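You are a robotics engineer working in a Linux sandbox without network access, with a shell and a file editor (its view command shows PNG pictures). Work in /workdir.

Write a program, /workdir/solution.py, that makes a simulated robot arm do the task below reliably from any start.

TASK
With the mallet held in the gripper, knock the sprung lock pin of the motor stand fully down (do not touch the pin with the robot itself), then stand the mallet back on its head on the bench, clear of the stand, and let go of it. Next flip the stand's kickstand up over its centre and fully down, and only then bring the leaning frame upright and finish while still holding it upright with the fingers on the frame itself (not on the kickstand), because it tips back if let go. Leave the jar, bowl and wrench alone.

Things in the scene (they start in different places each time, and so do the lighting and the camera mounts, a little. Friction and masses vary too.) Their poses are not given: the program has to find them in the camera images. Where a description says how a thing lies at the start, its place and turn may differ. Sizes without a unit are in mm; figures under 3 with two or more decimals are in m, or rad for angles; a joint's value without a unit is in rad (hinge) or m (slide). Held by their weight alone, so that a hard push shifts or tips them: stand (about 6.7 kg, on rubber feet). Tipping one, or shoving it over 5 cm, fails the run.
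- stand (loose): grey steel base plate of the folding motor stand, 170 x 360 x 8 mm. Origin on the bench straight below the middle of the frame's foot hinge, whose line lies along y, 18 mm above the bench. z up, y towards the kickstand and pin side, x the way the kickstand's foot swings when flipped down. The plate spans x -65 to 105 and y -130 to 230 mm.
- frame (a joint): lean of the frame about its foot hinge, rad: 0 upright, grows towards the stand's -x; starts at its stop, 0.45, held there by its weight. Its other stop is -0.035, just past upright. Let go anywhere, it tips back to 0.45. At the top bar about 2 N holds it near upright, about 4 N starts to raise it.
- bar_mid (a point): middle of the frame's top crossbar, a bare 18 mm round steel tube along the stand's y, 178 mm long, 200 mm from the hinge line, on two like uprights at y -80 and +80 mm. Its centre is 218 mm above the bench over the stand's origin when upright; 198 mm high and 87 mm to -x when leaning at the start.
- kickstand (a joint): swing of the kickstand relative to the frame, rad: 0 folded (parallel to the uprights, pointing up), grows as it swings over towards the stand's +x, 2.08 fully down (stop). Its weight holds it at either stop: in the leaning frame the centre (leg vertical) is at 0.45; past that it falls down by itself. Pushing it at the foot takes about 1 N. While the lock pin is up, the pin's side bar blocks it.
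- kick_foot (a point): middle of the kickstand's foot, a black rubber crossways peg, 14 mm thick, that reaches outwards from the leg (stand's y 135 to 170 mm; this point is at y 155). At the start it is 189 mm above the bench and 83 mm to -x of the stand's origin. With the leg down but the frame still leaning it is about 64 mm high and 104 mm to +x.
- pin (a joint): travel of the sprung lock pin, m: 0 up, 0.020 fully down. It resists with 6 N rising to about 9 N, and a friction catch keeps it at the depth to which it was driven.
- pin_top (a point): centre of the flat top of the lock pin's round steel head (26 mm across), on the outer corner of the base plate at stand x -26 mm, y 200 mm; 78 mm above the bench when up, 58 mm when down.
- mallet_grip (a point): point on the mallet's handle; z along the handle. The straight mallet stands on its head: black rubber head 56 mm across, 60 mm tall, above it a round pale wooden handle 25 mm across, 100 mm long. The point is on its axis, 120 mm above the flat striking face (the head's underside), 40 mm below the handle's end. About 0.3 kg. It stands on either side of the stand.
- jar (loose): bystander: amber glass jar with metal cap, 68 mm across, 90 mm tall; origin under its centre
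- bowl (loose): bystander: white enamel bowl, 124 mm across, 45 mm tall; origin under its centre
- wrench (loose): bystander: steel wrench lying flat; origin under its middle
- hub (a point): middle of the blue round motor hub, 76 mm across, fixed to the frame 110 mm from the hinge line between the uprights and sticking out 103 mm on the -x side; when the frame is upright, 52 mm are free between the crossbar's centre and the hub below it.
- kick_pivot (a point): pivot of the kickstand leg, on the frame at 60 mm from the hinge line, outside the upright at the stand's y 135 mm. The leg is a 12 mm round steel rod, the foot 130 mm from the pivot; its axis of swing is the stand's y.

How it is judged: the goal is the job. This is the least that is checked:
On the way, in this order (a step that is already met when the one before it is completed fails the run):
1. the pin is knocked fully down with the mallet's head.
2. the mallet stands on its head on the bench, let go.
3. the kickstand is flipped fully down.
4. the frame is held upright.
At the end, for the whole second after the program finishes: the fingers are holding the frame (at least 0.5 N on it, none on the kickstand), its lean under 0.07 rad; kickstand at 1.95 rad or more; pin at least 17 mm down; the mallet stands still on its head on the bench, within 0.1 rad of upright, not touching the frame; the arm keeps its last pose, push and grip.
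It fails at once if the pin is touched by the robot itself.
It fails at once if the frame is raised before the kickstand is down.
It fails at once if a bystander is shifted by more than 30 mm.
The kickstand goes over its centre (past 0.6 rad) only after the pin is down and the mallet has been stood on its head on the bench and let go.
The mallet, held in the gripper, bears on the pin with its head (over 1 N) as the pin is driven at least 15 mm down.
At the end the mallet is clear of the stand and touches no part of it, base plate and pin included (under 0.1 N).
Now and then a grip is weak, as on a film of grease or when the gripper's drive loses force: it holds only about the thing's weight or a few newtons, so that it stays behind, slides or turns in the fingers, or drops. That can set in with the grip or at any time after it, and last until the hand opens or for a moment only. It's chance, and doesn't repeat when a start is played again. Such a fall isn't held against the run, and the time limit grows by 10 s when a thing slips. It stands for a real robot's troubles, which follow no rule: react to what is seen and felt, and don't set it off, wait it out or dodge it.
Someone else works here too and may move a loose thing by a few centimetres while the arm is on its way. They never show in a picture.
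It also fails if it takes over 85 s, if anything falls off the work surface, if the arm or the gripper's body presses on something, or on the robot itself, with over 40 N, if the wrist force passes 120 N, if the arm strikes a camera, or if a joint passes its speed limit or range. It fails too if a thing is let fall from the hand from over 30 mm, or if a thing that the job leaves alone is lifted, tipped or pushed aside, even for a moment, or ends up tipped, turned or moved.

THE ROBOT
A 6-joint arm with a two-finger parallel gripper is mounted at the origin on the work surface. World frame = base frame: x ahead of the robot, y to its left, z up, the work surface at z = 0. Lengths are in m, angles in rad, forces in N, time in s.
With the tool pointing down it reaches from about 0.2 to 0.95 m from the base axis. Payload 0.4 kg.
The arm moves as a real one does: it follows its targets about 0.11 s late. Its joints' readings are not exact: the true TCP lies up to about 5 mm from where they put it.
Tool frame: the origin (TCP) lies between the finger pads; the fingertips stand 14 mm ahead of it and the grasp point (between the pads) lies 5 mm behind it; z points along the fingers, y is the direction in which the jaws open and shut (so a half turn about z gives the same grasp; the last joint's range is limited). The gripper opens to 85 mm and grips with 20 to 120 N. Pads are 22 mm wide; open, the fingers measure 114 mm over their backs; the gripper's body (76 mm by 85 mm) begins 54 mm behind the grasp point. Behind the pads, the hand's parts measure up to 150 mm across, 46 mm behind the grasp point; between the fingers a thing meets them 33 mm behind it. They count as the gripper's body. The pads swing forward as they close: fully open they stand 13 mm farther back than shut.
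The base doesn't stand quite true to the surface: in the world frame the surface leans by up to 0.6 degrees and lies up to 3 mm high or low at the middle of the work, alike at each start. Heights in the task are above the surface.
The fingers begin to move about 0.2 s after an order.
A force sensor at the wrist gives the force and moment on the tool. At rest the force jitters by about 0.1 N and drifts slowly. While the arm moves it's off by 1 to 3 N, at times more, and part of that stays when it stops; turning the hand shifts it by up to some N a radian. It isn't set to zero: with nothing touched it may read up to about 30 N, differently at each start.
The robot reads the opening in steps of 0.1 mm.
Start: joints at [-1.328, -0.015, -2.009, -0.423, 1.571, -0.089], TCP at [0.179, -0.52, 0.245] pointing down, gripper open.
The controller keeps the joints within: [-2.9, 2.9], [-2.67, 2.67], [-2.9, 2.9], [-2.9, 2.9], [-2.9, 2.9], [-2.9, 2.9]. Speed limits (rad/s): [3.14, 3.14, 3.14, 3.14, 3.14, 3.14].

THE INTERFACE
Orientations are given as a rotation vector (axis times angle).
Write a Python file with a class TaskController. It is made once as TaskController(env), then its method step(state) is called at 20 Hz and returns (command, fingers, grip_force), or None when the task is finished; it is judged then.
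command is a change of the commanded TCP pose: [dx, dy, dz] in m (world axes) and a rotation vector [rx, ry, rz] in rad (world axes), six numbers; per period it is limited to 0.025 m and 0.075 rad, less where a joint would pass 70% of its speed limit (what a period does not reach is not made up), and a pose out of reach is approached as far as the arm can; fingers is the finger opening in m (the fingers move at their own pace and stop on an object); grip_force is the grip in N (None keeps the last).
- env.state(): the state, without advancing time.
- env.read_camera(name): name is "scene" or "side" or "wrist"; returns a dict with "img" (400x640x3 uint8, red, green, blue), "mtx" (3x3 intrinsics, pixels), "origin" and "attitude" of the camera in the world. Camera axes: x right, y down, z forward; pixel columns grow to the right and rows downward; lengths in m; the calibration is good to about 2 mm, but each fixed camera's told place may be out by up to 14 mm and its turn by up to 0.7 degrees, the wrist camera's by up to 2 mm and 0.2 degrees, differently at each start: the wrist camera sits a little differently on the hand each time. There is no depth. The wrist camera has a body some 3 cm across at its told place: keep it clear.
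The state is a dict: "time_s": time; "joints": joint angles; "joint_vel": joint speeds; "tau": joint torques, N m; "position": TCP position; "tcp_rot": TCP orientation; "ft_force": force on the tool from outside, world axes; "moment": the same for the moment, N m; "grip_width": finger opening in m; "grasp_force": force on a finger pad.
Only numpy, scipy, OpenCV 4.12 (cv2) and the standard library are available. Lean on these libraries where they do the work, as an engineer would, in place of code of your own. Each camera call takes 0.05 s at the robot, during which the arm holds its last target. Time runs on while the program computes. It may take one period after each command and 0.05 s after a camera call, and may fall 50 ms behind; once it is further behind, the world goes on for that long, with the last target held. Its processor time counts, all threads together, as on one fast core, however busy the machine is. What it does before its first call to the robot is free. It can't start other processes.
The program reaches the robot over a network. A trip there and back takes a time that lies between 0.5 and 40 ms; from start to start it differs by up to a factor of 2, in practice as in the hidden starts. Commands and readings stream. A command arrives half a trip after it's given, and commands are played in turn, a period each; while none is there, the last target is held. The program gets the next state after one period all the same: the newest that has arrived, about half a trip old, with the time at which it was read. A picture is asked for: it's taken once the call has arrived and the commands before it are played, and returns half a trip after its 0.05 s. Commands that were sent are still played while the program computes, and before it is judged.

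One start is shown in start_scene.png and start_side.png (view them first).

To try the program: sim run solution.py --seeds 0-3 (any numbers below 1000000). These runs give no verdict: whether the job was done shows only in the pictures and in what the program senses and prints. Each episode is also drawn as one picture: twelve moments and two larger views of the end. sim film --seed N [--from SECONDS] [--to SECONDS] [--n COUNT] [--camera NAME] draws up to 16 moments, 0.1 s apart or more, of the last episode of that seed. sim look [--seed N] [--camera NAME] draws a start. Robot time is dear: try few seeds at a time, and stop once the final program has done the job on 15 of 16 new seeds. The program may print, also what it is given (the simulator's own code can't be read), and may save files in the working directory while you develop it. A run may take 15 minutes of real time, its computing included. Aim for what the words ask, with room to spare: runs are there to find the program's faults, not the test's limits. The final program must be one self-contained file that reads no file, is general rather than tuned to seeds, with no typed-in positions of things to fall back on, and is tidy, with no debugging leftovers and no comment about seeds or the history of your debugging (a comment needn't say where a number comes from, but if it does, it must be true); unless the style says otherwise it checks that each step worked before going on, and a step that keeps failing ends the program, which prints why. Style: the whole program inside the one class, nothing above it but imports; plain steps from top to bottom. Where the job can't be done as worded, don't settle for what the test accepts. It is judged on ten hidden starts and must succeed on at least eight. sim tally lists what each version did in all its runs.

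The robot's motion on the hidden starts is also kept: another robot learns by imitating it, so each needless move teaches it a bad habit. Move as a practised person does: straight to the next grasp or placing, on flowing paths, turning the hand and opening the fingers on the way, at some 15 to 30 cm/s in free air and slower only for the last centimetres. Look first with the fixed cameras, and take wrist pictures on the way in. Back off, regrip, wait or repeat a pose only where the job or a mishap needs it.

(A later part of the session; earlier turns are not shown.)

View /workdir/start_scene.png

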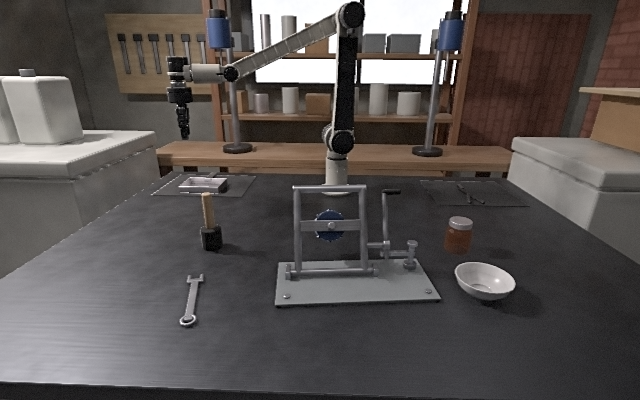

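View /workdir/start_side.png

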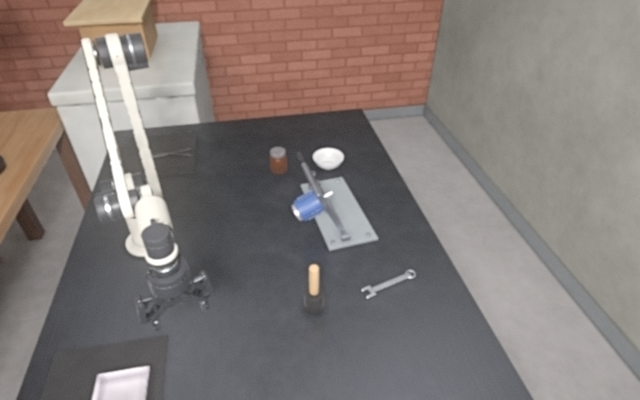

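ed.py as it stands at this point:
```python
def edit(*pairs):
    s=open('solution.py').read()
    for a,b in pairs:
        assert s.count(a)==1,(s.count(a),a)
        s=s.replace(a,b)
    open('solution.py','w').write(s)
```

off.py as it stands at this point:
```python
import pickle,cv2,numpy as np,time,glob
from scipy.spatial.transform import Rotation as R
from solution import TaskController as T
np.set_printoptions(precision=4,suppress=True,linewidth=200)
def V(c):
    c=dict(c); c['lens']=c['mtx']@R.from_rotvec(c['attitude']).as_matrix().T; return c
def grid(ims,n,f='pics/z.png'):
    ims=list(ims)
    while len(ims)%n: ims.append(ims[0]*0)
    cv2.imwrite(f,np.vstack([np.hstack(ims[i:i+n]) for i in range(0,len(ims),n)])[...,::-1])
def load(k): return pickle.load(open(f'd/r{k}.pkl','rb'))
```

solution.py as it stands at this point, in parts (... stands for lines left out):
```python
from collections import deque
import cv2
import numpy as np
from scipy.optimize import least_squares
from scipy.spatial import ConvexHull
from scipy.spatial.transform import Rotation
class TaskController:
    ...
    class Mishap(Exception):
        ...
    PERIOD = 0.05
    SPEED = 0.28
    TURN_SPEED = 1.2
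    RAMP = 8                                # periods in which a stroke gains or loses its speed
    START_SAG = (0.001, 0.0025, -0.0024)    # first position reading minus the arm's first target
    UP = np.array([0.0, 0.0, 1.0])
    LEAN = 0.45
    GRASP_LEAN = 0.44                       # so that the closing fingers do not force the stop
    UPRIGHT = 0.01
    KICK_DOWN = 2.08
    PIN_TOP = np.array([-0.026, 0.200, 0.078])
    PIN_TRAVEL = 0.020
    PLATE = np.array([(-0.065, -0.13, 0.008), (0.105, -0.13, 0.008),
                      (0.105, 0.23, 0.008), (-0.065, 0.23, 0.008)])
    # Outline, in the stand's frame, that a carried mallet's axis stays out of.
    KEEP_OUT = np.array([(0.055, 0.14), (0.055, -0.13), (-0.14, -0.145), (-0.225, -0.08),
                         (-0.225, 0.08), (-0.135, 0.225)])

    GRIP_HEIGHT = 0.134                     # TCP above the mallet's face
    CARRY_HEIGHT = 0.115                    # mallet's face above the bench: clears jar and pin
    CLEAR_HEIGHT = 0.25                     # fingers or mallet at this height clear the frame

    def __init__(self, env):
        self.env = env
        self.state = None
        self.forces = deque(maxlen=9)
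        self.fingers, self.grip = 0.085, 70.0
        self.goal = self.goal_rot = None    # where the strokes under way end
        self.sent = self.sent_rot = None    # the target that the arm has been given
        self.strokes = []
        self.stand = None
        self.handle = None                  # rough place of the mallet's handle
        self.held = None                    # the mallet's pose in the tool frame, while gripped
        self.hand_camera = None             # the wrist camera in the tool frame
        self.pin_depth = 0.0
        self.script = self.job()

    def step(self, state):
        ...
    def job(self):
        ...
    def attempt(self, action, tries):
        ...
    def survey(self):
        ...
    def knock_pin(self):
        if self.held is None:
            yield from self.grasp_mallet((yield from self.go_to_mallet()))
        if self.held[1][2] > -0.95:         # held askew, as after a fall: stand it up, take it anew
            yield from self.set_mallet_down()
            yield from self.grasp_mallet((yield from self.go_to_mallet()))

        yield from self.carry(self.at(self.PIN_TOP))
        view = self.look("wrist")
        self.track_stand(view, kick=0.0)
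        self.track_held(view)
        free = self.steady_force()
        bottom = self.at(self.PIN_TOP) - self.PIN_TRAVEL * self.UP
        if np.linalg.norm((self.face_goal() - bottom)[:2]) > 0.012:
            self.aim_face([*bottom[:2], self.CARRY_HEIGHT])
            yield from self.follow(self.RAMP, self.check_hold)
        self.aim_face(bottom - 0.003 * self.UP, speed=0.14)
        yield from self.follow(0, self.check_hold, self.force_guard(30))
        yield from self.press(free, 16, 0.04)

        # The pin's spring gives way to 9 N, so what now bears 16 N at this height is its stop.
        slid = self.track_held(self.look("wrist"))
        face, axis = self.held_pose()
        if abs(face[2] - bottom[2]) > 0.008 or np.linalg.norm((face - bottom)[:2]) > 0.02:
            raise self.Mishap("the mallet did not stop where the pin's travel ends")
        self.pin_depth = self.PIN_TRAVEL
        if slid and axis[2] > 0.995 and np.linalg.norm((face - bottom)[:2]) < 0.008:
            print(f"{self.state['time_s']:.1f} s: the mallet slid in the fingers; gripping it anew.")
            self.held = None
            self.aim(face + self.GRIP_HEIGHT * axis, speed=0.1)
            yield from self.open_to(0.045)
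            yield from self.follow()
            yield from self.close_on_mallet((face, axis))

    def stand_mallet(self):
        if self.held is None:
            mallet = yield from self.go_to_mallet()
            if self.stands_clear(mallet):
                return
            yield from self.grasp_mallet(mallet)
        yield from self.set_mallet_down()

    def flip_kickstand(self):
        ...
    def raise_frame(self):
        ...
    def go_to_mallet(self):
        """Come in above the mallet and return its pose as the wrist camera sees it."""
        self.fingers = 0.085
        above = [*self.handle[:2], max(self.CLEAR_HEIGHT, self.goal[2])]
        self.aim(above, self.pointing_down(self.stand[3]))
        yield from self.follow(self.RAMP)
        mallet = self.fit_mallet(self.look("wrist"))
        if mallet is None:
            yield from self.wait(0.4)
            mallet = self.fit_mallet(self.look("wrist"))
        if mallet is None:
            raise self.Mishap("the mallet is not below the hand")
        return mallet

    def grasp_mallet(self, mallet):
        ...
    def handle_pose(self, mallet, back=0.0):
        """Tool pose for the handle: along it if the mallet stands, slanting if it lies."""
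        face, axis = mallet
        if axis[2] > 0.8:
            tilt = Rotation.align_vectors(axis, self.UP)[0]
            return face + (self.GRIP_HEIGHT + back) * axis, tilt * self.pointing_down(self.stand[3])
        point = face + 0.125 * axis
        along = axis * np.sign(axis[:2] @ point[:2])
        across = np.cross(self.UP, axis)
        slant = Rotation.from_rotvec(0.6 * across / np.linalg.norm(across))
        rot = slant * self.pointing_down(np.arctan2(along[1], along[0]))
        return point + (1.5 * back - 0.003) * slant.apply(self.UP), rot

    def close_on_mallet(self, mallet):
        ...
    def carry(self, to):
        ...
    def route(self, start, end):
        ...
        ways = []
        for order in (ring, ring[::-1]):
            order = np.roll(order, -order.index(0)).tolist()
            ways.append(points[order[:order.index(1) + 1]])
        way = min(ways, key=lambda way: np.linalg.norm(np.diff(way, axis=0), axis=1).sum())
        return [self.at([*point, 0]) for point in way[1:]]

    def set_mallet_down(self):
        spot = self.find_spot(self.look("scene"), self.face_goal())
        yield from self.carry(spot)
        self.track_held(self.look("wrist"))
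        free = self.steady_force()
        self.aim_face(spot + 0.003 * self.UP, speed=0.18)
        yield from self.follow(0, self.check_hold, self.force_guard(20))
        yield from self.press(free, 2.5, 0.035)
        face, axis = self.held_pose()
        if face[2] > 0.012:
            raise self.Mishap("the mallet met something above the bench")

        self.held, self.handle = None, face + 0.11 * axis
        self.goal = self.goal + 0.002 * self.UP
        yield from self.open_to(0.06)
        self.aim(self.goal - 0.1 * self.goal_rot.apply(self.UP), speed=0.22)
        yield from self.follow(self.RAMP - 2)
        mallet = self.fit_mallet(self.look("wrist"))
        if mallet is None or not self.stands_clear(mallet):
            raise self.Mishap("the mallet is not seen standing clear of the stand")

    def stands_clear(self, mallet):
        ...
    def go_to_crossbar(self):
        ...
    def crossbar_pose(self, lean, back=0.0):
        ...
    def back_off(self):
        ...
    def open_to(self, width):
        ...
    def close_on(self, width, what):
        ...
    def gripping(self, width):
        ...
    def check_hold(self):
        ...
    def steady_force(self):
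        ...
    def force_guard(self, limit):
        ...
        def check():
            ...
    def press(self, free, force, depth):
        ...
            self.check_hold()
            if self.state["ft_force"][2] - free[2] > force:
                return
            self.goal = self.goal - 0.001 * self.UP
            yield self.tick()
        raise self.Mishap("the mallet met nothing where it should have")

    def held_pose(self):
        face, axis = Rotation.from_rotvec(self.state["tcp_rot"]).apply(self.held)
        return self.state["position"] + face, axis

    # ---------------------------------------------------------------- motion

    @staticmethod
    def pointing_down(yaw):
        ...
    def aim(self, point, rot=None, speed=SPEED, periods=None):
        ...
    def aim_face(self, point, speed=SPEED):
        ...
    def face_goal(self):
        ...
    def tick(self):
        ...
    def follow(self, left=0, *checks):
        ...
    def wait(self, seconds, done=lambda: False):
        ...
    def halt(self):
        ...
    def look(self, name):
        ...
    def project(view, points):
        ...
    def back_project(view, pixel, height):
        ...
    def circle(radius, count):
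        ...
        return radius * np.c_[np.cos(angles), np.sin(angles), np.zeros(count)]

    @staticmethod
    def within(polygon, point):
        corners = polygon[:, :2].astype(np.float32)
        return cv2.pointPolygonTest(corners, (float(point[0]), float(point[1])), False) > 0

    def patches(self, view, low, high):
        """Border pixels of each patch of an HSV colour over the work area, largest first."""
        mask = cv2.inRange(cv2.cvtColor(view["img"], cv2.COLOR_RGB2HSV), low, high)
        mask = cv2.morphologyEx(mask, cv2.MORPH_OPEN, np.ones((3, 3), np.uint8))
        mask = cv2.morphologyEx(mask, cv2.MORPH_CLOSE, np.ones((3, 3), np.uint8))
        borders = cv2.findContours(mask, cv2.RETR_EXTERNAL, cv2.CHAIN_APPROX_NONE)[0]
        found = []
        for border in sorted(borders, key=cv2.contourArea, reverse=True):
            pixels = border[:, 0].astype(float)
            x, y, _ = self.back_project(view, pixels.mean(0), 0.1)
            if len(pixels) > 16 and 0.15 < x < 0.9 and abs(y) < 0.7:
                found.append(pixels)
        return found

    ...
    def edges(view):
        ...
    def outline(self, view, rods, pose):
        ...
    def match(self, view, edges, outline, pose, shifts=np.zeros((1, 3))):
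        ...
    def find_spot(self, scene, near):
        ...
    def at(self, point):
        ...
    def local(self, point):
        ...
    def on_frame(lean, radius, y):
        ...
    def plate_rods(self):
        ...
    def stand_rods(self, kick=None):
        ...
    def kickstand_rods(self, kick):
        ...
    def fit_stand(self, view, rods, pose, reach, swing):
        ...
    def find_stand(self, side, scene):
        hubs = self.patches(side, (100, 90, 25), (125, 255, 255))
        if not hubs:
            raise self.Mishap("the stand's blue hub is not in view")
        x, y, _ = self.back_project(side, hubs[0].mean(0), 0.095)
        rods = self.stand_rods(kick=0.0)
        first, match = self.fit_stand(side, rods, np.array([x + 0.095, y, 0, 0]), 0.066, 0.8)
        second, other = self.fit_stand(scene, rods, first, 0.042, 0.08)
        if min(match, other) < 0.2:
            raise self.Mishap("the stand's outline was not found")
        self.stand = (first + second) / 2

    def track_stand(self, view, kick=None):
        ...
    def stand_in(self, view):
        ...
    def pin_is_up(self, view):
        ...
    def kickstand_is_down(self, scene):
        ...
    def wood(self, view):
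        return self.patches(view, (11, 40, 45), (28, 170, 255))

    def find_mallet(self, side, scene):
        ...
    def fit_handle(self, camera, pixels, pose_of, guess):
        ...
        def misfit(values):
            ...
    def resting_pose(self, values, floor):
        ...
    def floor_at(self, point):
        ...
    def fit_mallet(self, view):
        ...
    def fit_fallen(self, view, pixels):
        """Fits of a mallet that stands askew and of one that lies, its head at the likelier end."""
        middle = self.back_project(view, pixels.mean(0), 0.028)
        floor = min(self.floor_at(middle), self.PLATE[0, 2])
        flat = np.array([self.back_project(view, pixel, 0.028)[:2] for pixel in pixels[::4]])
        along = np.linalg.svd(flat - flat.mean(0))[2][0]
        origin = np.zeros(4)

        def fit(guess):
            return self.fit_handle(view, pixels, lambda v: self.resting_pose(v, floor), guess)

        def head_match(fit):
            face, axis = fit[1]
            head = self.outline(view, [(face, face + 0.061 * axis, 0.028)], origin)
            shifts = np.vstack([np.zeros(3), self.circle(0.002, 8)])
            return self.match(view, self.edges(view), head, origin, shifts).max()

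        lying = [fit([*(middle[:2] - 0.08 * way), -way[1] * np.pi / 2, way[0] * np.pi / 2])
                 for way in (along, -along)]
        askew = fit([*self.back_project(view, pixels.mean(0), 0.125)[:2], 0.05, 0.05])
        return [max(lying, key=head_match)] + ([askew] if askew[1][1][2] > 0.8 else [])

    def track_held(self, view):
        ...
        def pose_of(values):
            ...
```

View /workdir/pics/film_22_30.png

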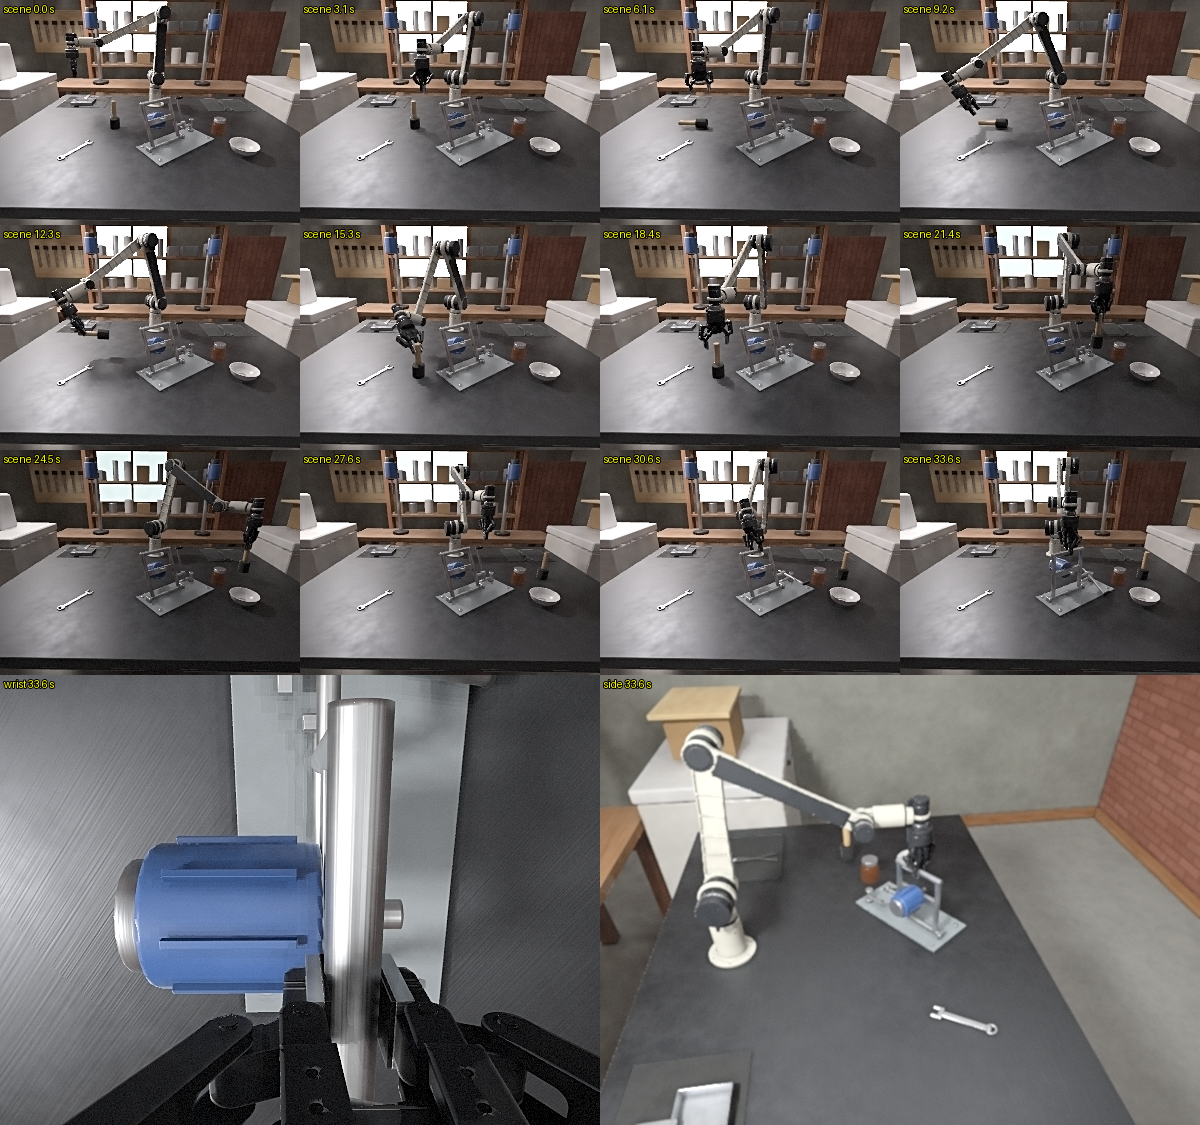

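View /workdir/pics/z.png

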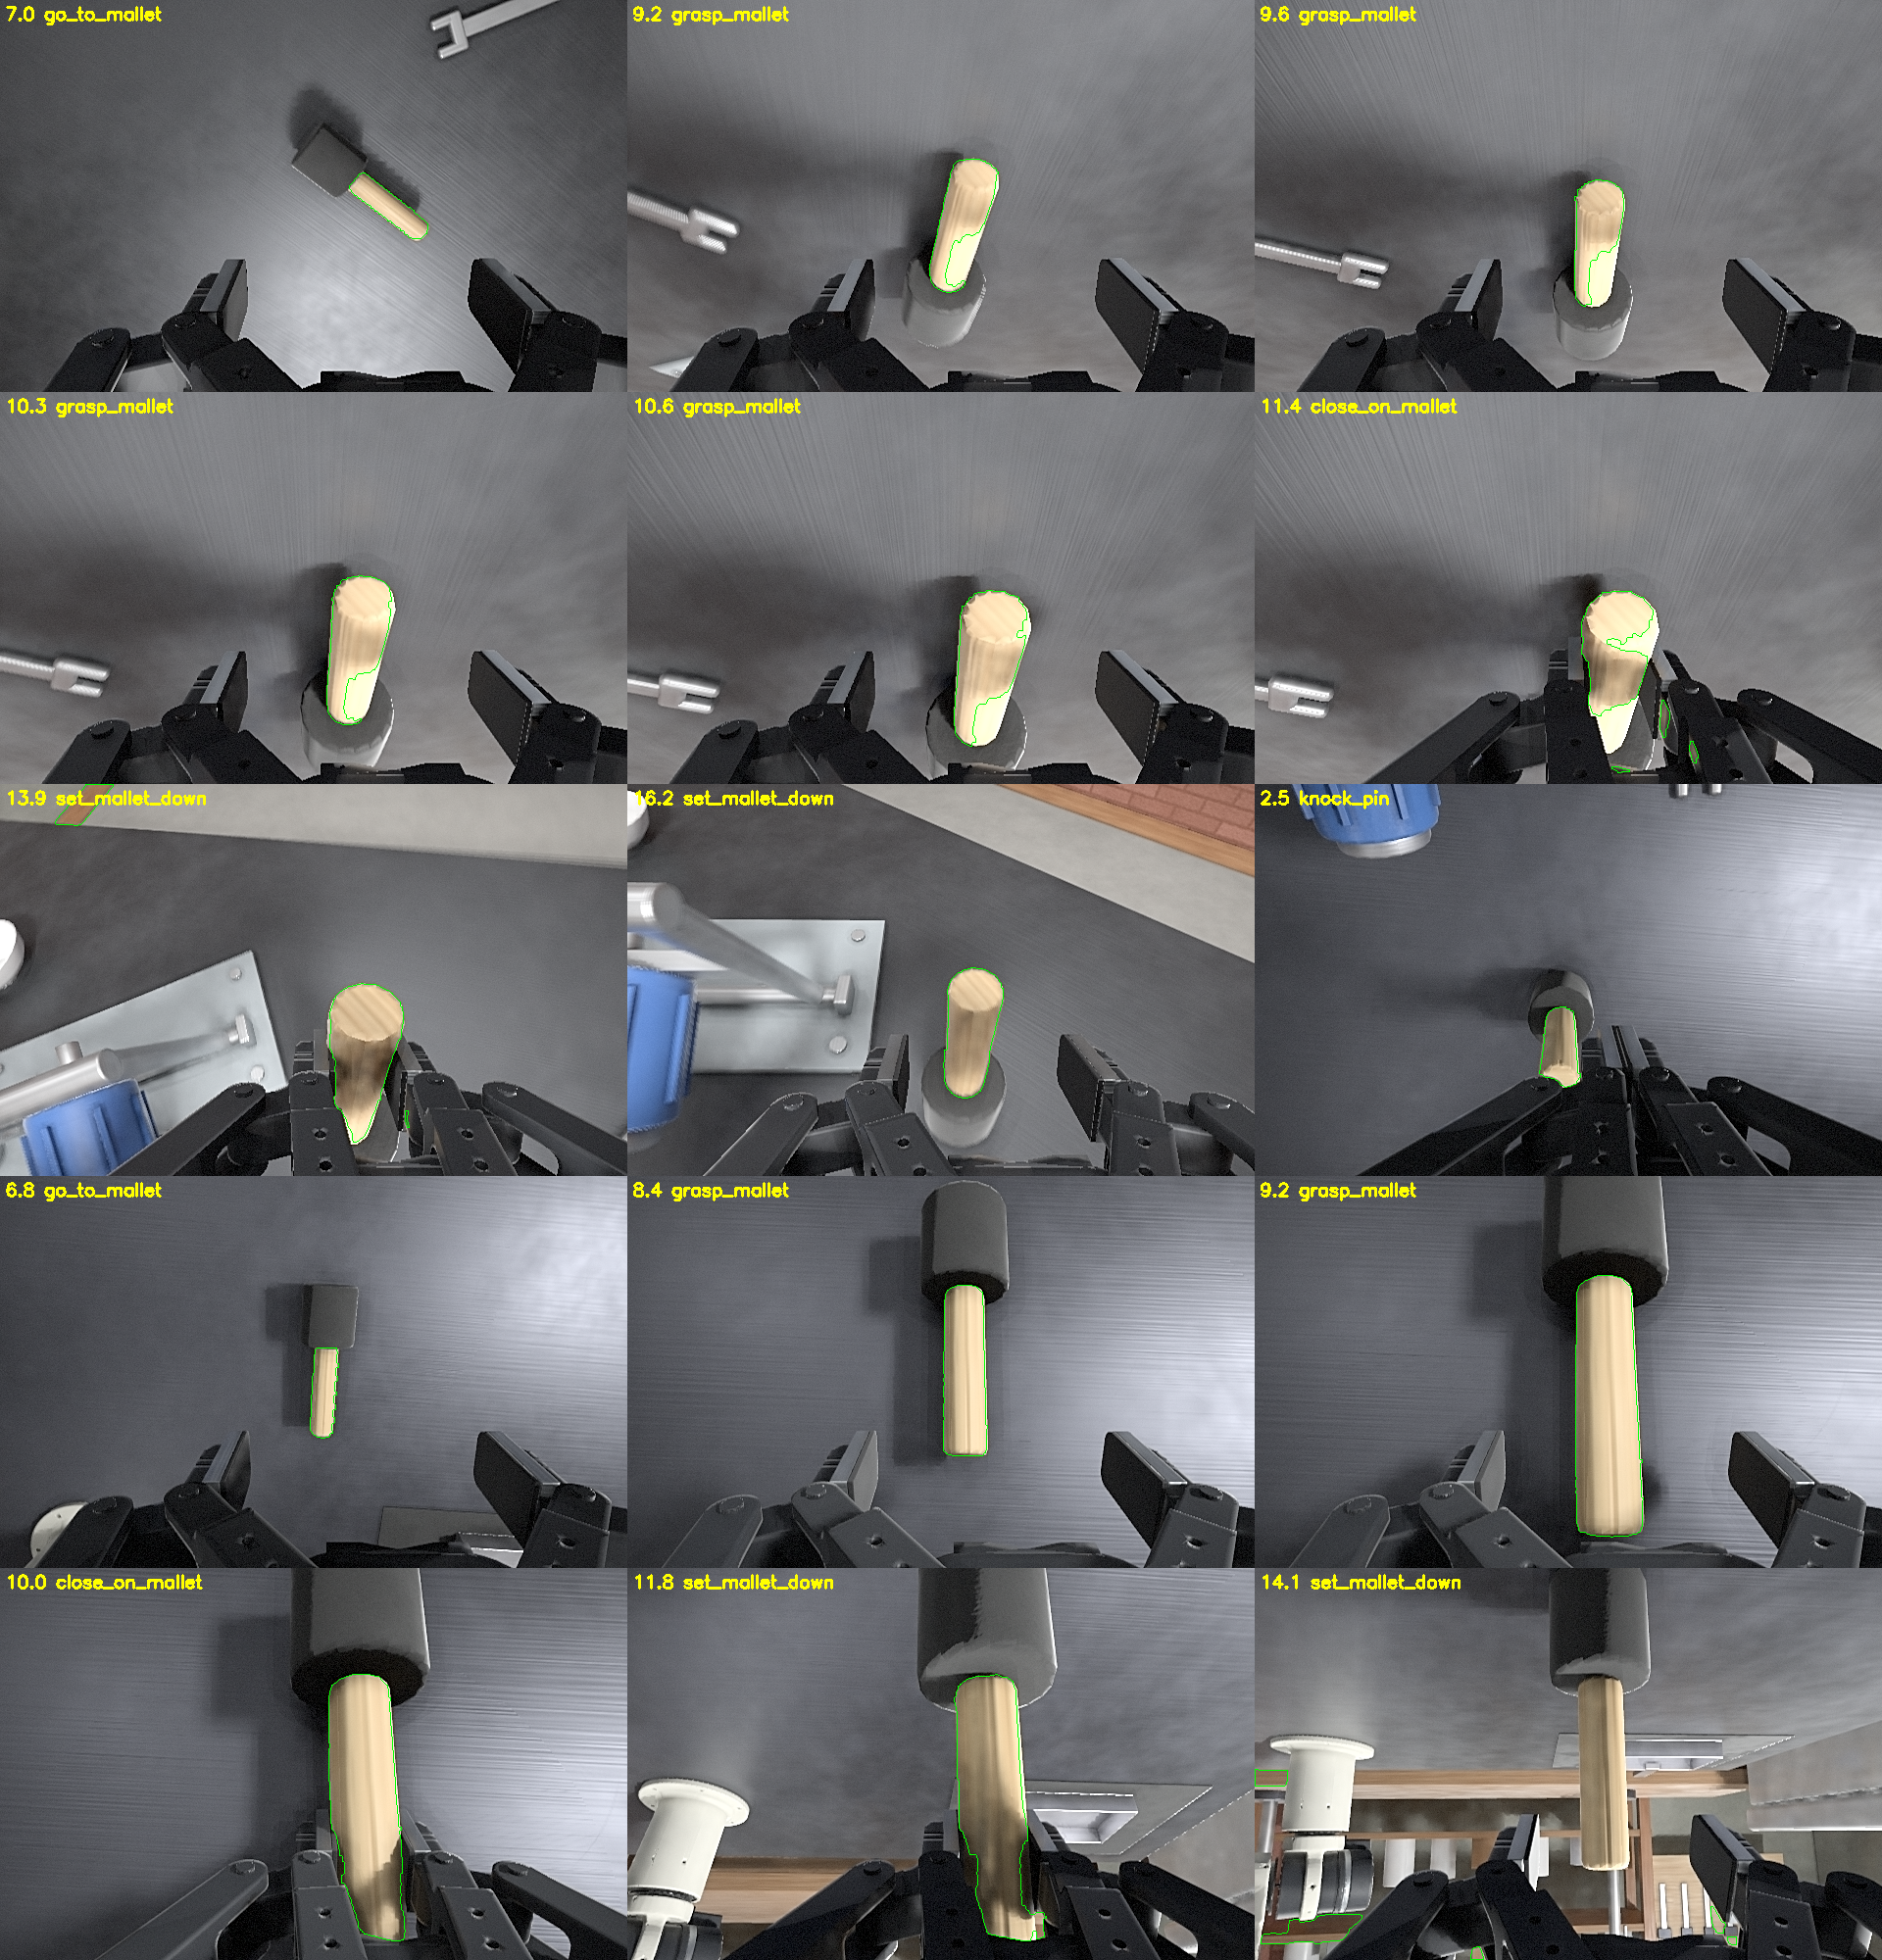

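```bash
cd /workdir; cat > e3.py <<'E'
from ed import edit
edit(
('''    def patches(self, view, low, high):
        """Border pixels of each patch of an HSV colour over the work area, largest first."""
        mask = cv2.inRange(cv2.cvtColor(view["img"], cv2.COLOR_RGB2HSV), low, high)
''','''    def patches(self, view, *colours):
        """Border pixels of each patch of the HSV ranges over the work area, largest first."""
        hsv = cv2.cvtColor(view["img"], cv2.COLOR_RGB2HSV)
        mask = np.max([cv2.inRange(hsv, low, high) for low, high in colours], axis=0)
'''),
("self.patches(side, (100, 90, 25), (125, 255, 255))","self.patches(side, self.BLUE)"),
("self.patches(view, (11, 40, 45), (28, 170, 255))","self.patches(view, self.WOOD, self.GLARING_WOOD)"),
('''    def __init__(self, env):
''','''    BLUE = (100, 90, 25), (125, 255, 255)   # HSV ranges
    WOOD = (11, 40, 45), (28, 170, 255)
    GLARING_WOOD = (15, 26, 240), (35, 170, 255)

    def __init__(self, env):
'''),
('''        x, y, _ = self.back_project(side, hubs[0].mean(0), 0.095)
        rods = self.stand_rods(kick=0.0)
        first, match = self.fit_stand(side, rods, np.array([x + 0.095, y, 0, 0]), 0.066, 0.8)
''','''        x, y, _ = self.back_project(side, hubs[0].mean(0), 0.095)
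        rods = self.stand_rods(kick=0.0)
        guesses = [np.array([x + 0.1 * np.cos(yaw), y + 0.1 * np.sin(yaw), 0, yaw])
                   for yaw in np.linspace(-1.0, 1.0, 7)]
        first, match = max((self.fit_stand(side, rods, guess, 0.03, 0.17) for guess in guesses),
                           key=lambda fit: fit[1])
'''),
('''            yield from self.set_mallet_down()
            yield from self.grasp_mallet((yield from self.go_to_mallet()))
''','''            yield from self.grasp_mallet((yield from self.set_mallet_down()))
'''),
('''        if self.held[1][2] > -0.95:         # held askew, as after a fall: stand it up, take it anew
''','''        if self.held_askew():               # as after a fall: stand it up and take it anew
'''),
('''    def set_mallet_down(self):
''','''    def set_mallet_down(self):
        """Stand the mallet on the nearest bare bench and let go. Returns its pose."""
'''),
('''        self.held, self.handle = None, face + 0.11 * axis
''','''        askew = self.held_askew()
        self.held, self.handle = None, face + 0.11 * axis
'''),
('''        mallet = self.fit_mallet(self.look("wrist"))
        if mallet is None or not self.stands_clear(mallet):
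            raise self.Mishap("the mallet is not seen standing clear of the stand")
''','''        mallet = None if askew else self.fit_mallet(self.look("wrist"))
        if mallet is None:
            mallet = yield from self.go_to_mallet()
        if not self.stands_clear(mallet):
            raise self.Mishap("the mallet does not stand clear of the stand")
        return mallet
'''),
('''    def held_pose(self):
''','''    def held_askew(self):
        return self.held[1][2] > -0.95

    def held_pose(self):
'''),
('''        point = face + 0.125 * axis
''','''        point = face + 0.125 * axis
        point[2] = max(point[2], self.floor_at(point) + 0.024)      # fingertips off the floor
'''),
('''-way[1] * np.pi / 2, way[0] * np.pi / 2])''','''-1.65 * way[1], 1.65 * way[0]])'''),
("CARRY_HEIGHT = 0.115 ","CARRY_HEIGHT = 0.12  "),
)
E
python3 e3.py
cat > t6.py <<'E'
from off import *
t=T(None)
for k in('34415','35924'):
    log,pics=load(k)
    for n,c,st,fn,S,h in pics:
        if n=='wrist' and fn in('go_to_mallet','grasp_mallet'):
            t.stand=S;t0=time.time();print(st['time_s'],t.fit_mallet(V(c)),int(1e3*(time.time()-t0)))
    for st,p,ph,dt,fg in log[::25]:
        x=R.from_rotvec(st['tcp_rot']).apply([1,0,0]);print('%.1f'%st['time_s'],st['joints'].round(2),'rel %.2f'%(np.arctan2(x[1],x[0])-np.arctan2(st['position'][1],st['position'][0])))
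    print(S)
E
python3 t6.py; mkdir -p looks; for s in $(seq 100 139); do f=$(sim look --seed $s --camera side | awk '{print $2}'); mv $f looks/side_$s.png; done; ls looks | wc -l
```

```bash
cd /workdir; cat > t7.py <<'E'
from off import *
t=T(None);ims=[]
D=[pickle.load(open('d/g%02d.pkl'%k,'rb'))['side'] for k in range(12)]
for s in range(100,140):
    c=V(dict(img=cv2.imread(f'looks/side_{s}.png')[...,::-1].copy(),mtx=D[0]['mtx'],origin=np.mean([d['origin'] for d in D],0),attitude=np.mean([d['attitude'] for d in D],0)))
    t0=time.time()
    try: t.find_stand(c,c)
    except Exception as e: print(e)
    w=t.wood(c); m=t.back_project(c,w[0].mean(0),.11) if w else None
    print(s,t.stand.round(2),'rel %.2f'%(t.stand[3]-np.arctan2(t.stand[1],t.stand[0])),len(w),m.round(2) if w else 0,t.local(m).round(2) if w else 0,int(1e3*(time.time()-t0)))
    im=c['img'].copy()
    for u in t.project(c,t.at(t.outline(c,t.plate_rods(),t.stand)[0])): im[int(u[1]+.5),int(u[0]+.5)]=(255,0,0)
    ims.append(im[90:370,200:440])
grid(ims,8)
E
python3 t7.py
```

View /workdir/pics/z.png

```text
1.9333 (array([ 0.4097, -0.2335,  0.    ]), array([0., 0., 1.])) 8
7.0333 (array([ 0.4103, -0.2866,  0.0384]), array([-0.0278, -0.983 , -0.1815])) 25
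9.2167 (array([ 0.4085, -0.2823,  0.028 ]), array([-0.0012, -1.    ,  0.0001])) 46
9.55 (array([ 0.4098, -0.2817,  0.028 ]), array([-0.0119, -0.9999,  0.0002])) 40
10.275 (array([ 0.4081, -0.2824,  0.028 ]), array([ 0.0041, -1.    ,  0.0023])) 43
10.6 (array([ 0.4083, -0.2817,  0.028 ]), array([ 0.0009, -1.    ,  0.0001])) 48
17.0417 (array([ 0.6414, -0.1796,  0.    ]), array([0., 0., 1.])) 4
17.7167 (array([ 0.6429, -0.1778,  0.    ]), array([0., 0., 1.])) 3
18.3417 (array([ 0.6435, -0.177 ,  0.    ]), array([0., 0., 1.])) 3
0.0 [-1.33 -0.02 -2.01 -0.42  1.57 -0.09] rel -0.00
1.6 [-0.96 -0.23 -2.18 -0.39  1.57 -0.78] rel 0.68
3.0 [-0.53 -0.25 -2.28 -0.45  1.57 -1.19] rel 1.08
4.2 [-0.6  -0.05 -2.34 -0.72  1.57 -1.26] rel 1.15
5.5 [-0.73  0.06 -2.24 -0.73  1.57 -1.39] rel 1.29
6.9 [-0.73 -0.15 -2.05 -0.32  1.57 -1.39] rel 1.29
8.2 [-0.87  0.22 -1.78 -0.14  1.58 -0.63] rel 0.56
9.6 [-1.02  0.51 -1.68 -0.1   1.88  0.49] rel -0.75
11.0 [-0.98  0.53 -1.8  -0.24  1.89  0.51] rel -0.79
12.4 [-0.91  0.31 -1.86 -0.23  1.93  0.28] rel -0.50
13.7 [-0.66  0.25 -2.09 -1.04  2.26 -0.59] rel 0.27
15.0 [-0.57  0.58 -2.04 -1.48  2.43 -1.03] rel 0.92
16.3 [-0.67  0.42 -2.12 -1.29  2.46 -1.17] rel 1.00
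17.7 [-0.35  0.29 -1.74 -0.47  1.58 -1.  ] rel 0.93
19.1 [-0.34  0.4  -1.81 -0.64  1.57 -1.  ] rel 0.92
20.4 [-0.13  0.35 -1.58 -0.35  1.57 -0.78] rel 0.71
21.7 [ 0.28 -0.07 -2.05 -0.41  1.57 -0.37] rel 0.28
23.1 [ 0.38 -0.16 -2.13 -0.39  1.56 -0.28] rel 0.18
24.5 [ 0.81  0.23 -1.86 -0.5   1.57  0.15] rel -0.23
25.7 [ 0.81  0.29 -1.9  -0.6   1.57  0.15] rel -0.23
27.0 [ 0.53 -0.17 -2.16 -0.42  1.57 -0.95] rel 0.85
28.4 [ 0.12 -0.29 -2.38 -0.52  1.57 -2.11] rel 1.99
29.7 [-0.09 -0.2  -2.27 -0.7   1.75 -2.29] rel 2.14
31.0 [-0.24 -0.02 -2.35 -1.04  1.91 -2.41] rel 2.24
[0.5931 0.0406 0.     0.6562]
1.4833 (array([ 0.3999, -0.2979,  0.    ]), array([0., 0., 1.])) 5
6.7833 (array([ 0.3524, -0.2796,  0.0342]), array([-0.9938, -0.0313, -0.1065])) 27
8.3583 (array([ 0.3561, -0.2776,  0.0372]), array([-0.9861, -0.0481, -0.159 ])) 32
9.2333 (array([ 0.355 , -0.2781,  0.0365]), array([-0.9881, -0.0424, -0.1476])) 39
16.5333 (array([ 0.4275, -0.3765,  0.    ]), array([0., 0., 1.])) 3
17.4167 (array([ 0.4267, -0.3768,  0.    ]), array([0., 0., 1.])) 3
18.05 (array([ 0.4277, -0.3763,  0.    ]), array([0., 0., 1.])) 3
0.0 [-1.33 -0.02 -2.01 -0.42  1.57 -0.09] rel -0.00
1.7 [-0.89 -0.17 -2.14 -0.4   1.57 -0.71] rel 0.61
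3.0 [-0.67  0.02 -2.11 -0.57  1.57 -0.75] rel 0.66
4.2 [-0.76 -0.08 -2.36 -0.71  1.57 -0.84] rel 0.73
5.5 [-0.82 -0.18 -2.42 -0.66  1.57 -0.9 ] rel 0.79
7.0 [-0.91 -0.46 -2.26 -0.23  1.57 -0.99] rel 0.87
8.2 [-1.37 -0.41 -2.76 -0.87  2.02 -1.39] rel 1.01
9.6 [-1.33  0.43 -2.77 -1.76  2.16 -1.33] rel 0.92
11.0 [-1.06 -0.18 -2.59 -0.95  1.79 -1.1 ] rel 0.88
12.3 [-0.6   0.53 -1.34  0.69  0.98 -0.35] rel 0.79
13.6 [-0.6   0.63 -1.42  0.54  0.96 -0.34] rel 0.80
15.0 [-0.54  0.72 -1.04  0.85  1.02 -0.3 ] rel 0.72
16.4 [-0.64  0.29 -1.47  0.28  1.19 -0.63] rel 0.76
17.8 [-0.81  0.12 -2.05 -0.6   1.57 -0.89] rel 0.80
19.2 [-0.81  0.17 -2.08 -0.66  1.57 -0.89] rel 0.80
20.5 [-0.4  -0.3  -2.24 -0.37  1.57 -0.48] rel 0.36
21.8 [ 0.01  0.19 -1.84 -0.45  1.57 -0.06] rel -0.02
23.3 [ 0.15  0.06 -1.93 -0.41  1.57  0.08] rel -0.17
24.5 [ 0.24  0.16 -2.12 -0.72  1.57  0.17] rel -0.26
25.9 [ 0.19 -0.01 -2.03 -0.45  1.57 -0.18] rel 0.09
27.2 [-0.07 -0.02 -2.11 -0.52  1.57 -1.71] rel 1.62
28.4 [-0.05  0.24 -1.78 -0.46  1.57 -1.7 ] rel 1.62
29.9 [-0.37  0.17 -2.2  -1.2   1.75 -1.98] rel 1.87
31.1 [-0.28  0.28 -1.79 -0.58  1.6  -1.92] rel 1.84
[ 0.6691 -0.1332  0.      0.0683]
40
```

```text
100 [0.52 0.02 0.   0.05] rel 0.00 1 [ 0.39 -0.28  0.11] [-0.14 -0.3   0.11] 151
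101 [ 0.68 -0.13  0.    0.04] rel 0.23 1 [ 0.48 -0.32  0.11] [-0.21 -0.18  0.11] 138
102 [ 0.61 -0.06  0.    0.24] rel 0.33 1 [ 0.45 -0.24  0.11] [-0.2  -0.15  0.11] 136
103 [ 0.57 -0.11  0.    0.14] rel 0.34 1 [0.51 0.48 0.11] [0.03 0.59 0.11] 135
104 [ 0.56  0.02  0.   -0.13] rel -0.17 1 [0.49 0.42 0.11] [-0.12  0.38  0.11] 133
105 [0.55 0.04 0.   0.18] rel 0.11 1 [0.41 0.31 0.11] [-0.09  0.29  0.11] 132
106 [ 0.54 -0.05  0.    0.08] rel 0.17 2 [ 0.87 -0.09  0.11] [ 0.33 -0.07  0.11] 134
107 [ 0.6  -0.11  0.   -0.13] rel 0.06 1 [0.55 0.29 0.11] [-0.1   0.39  0.11] 133
108 [ 0.56  0.02  0.   -0.08] rel -0.11 1 [0.47 0.41 0.11] [-0.11  0.39  0.11] 134
109 [ 0.61 -0.05  0.   -0.39] rel -0.31 1 [ 0.45 -0.2   0.11] [-0.09 -0.2   0.11] 135
110 [ 0.54 -0.14  0.   -0.47] rel -0.21 1 [0.56 0.34 0.11] [-0.19  0.44  0.11] 130
111 [ 0.67 -0.04  0.   -0.02] rel 0.05 1 [0.39 0.38 0.11] [-0.29  0.42  0.11] 139
112 [ 0.56  0.    0.   -0.28] rel -0.28 1 [0.44 0.34 0.11] [-0.21  0.29  0.11] 137
113 [ 0.58 -0.13  0.    0.4 ] rel 0.62 1 [ 0.52 -0.34  0.11] [-0.14 -0.17  0.11] 141
114 [ 0.65  0.    0.   -0.03] rel -0.03 2 [ 0.84 -0.12  0.11] [ 0.19 -0.12  0.11] 132
115 [ 0.68 -0.11  0.    0.09] rel 0.25 1 [0.32 0.37 0.11] [-0.31  0.51  0.11] 135
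116 [ 0.63 -0.03  0.    0.54] rel 0.58 1 [0.45 0.42 0.11] [0.08 0.47 0.11] 138
117 [ 0.65 -0.13  0.   -0.5 ] rel -0.30 1 [ 0.37 -0.25  0.11] [-0.19 -0.24  0.11] 134
118 [ 0.65 -0.06  0.   -0.03] rel 0.05 1 [0.44 0.37 0.11] [-0.23  0.42  0.11] 134
119 [ 0.69 -0.07  0.    0.27] rel 0.37 1 [ 0.54 -0.21  0.11] [-0.18 -0.09  0.11] 138
120 [ 0.66 -0.17  0.   -0.24] rel 0.01 1 [ 0.51 -0.34  0.11] [-0.11 -0.2   0.11] 142
121 [ 0.52 -0.06  0.   -0.07] rel 0.04 1 [0.54 0.36 0.11] [-0.01  0.42  0.11] 138
122 [ 0.64 -0.06  0.   -0.07] rel 0.03 1 [0.59 0.32 0.11] [-0.08  0.38  0.11] 133
123 [ 0.69 -0.05  0.    0.24] rel 0.32 1 [0.4  0.39 0.11] [-0.18  0.5   0.11] 132
124 [ 0.65 -0.16  0.   -0.23] rel 0.01 1 [0.56 0.29 0.11] [-0.19  0.41  0.11] 133
125 [0.71 0.03 0.   0.11] rel 0.07 1 [ 0.43 -0.23  0.11] [-0.31 -0.22  0.11] 132
126 [ 0.57 -0.06  0.   -0.21] rel -0.11 2 [ 0.52 -0.26  0.11] [-0.01 -0.21  0.11] 132
127 [ 0.61 -0.05  0.    0.11] rel 0.19 1 [0.43 0.32 0.11] [-0.13  0.38  0.11] 133
128 [ 0.52 -0.06  0.   -0.11] rel 0.00 1 [0.53 0.33 0.11] [-0.04  0.39  0.11] 131
129 [ 0.69 -0.02  0.    0.5 ] rel 0.53 1 [0.54 0.34 0.11] [0.04 0.39 0.11] 131
130 [ 0.64 -0.22  0.   -0.31] rel 0.03 1 [0.31 0.4  0.11] [-0.51  0.5   0.11] 133
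131 [ 0.62 -0.16  0.   -0.24] rel 0.01 1 [0.58 0.36 0.11] [-0.17  0.49  0.11] 133
132 [ 0.66 -0.09  0.    0.04] rel 0.18 1 [0.63 0.19 0.11] [-0.02  0.28  0.11] 136
133 [ 0.58 -0.11  0.    0.12] rel 0.32 1 [ 0.39 -0.22  0.11] [-0.2  -0.08  0.11] 133
134 [ 0.66 -0.14  0.   -0.36] rel -0.15 1 [0.53 0.41 0.11] [-0.31  0.47  0.11] 151
135 [ 0.55 -0.03  0.    0.49] rel 0.55 1 [ 0.59 -0.31  0.11] [-0.1  -0.26  0.11] 132
136 [ 0.49 -0.17  0.   -0.44] rel -0.11 1 [ 0.38 -0.38  0.11] [-0.01 -0.24  0.11] 132
137 [ 0.49 -0.15  0.   -0.12] rel 0.18 1 [ 0.36 -0.41  0.11] [-0.1  -0.27  0.11] 130
138 [ 0.63 -0.12  0.   -0.18] rel 0.01 1 [0.62 0.38 0.11] [-0.1   0.49  0.11] 137
139 [ 0.66 -0.08  0.    0.31] rel 0.43 1 [ 0.55 -0.24  0.11] [-0.16 -0.12  0.11] 134
```

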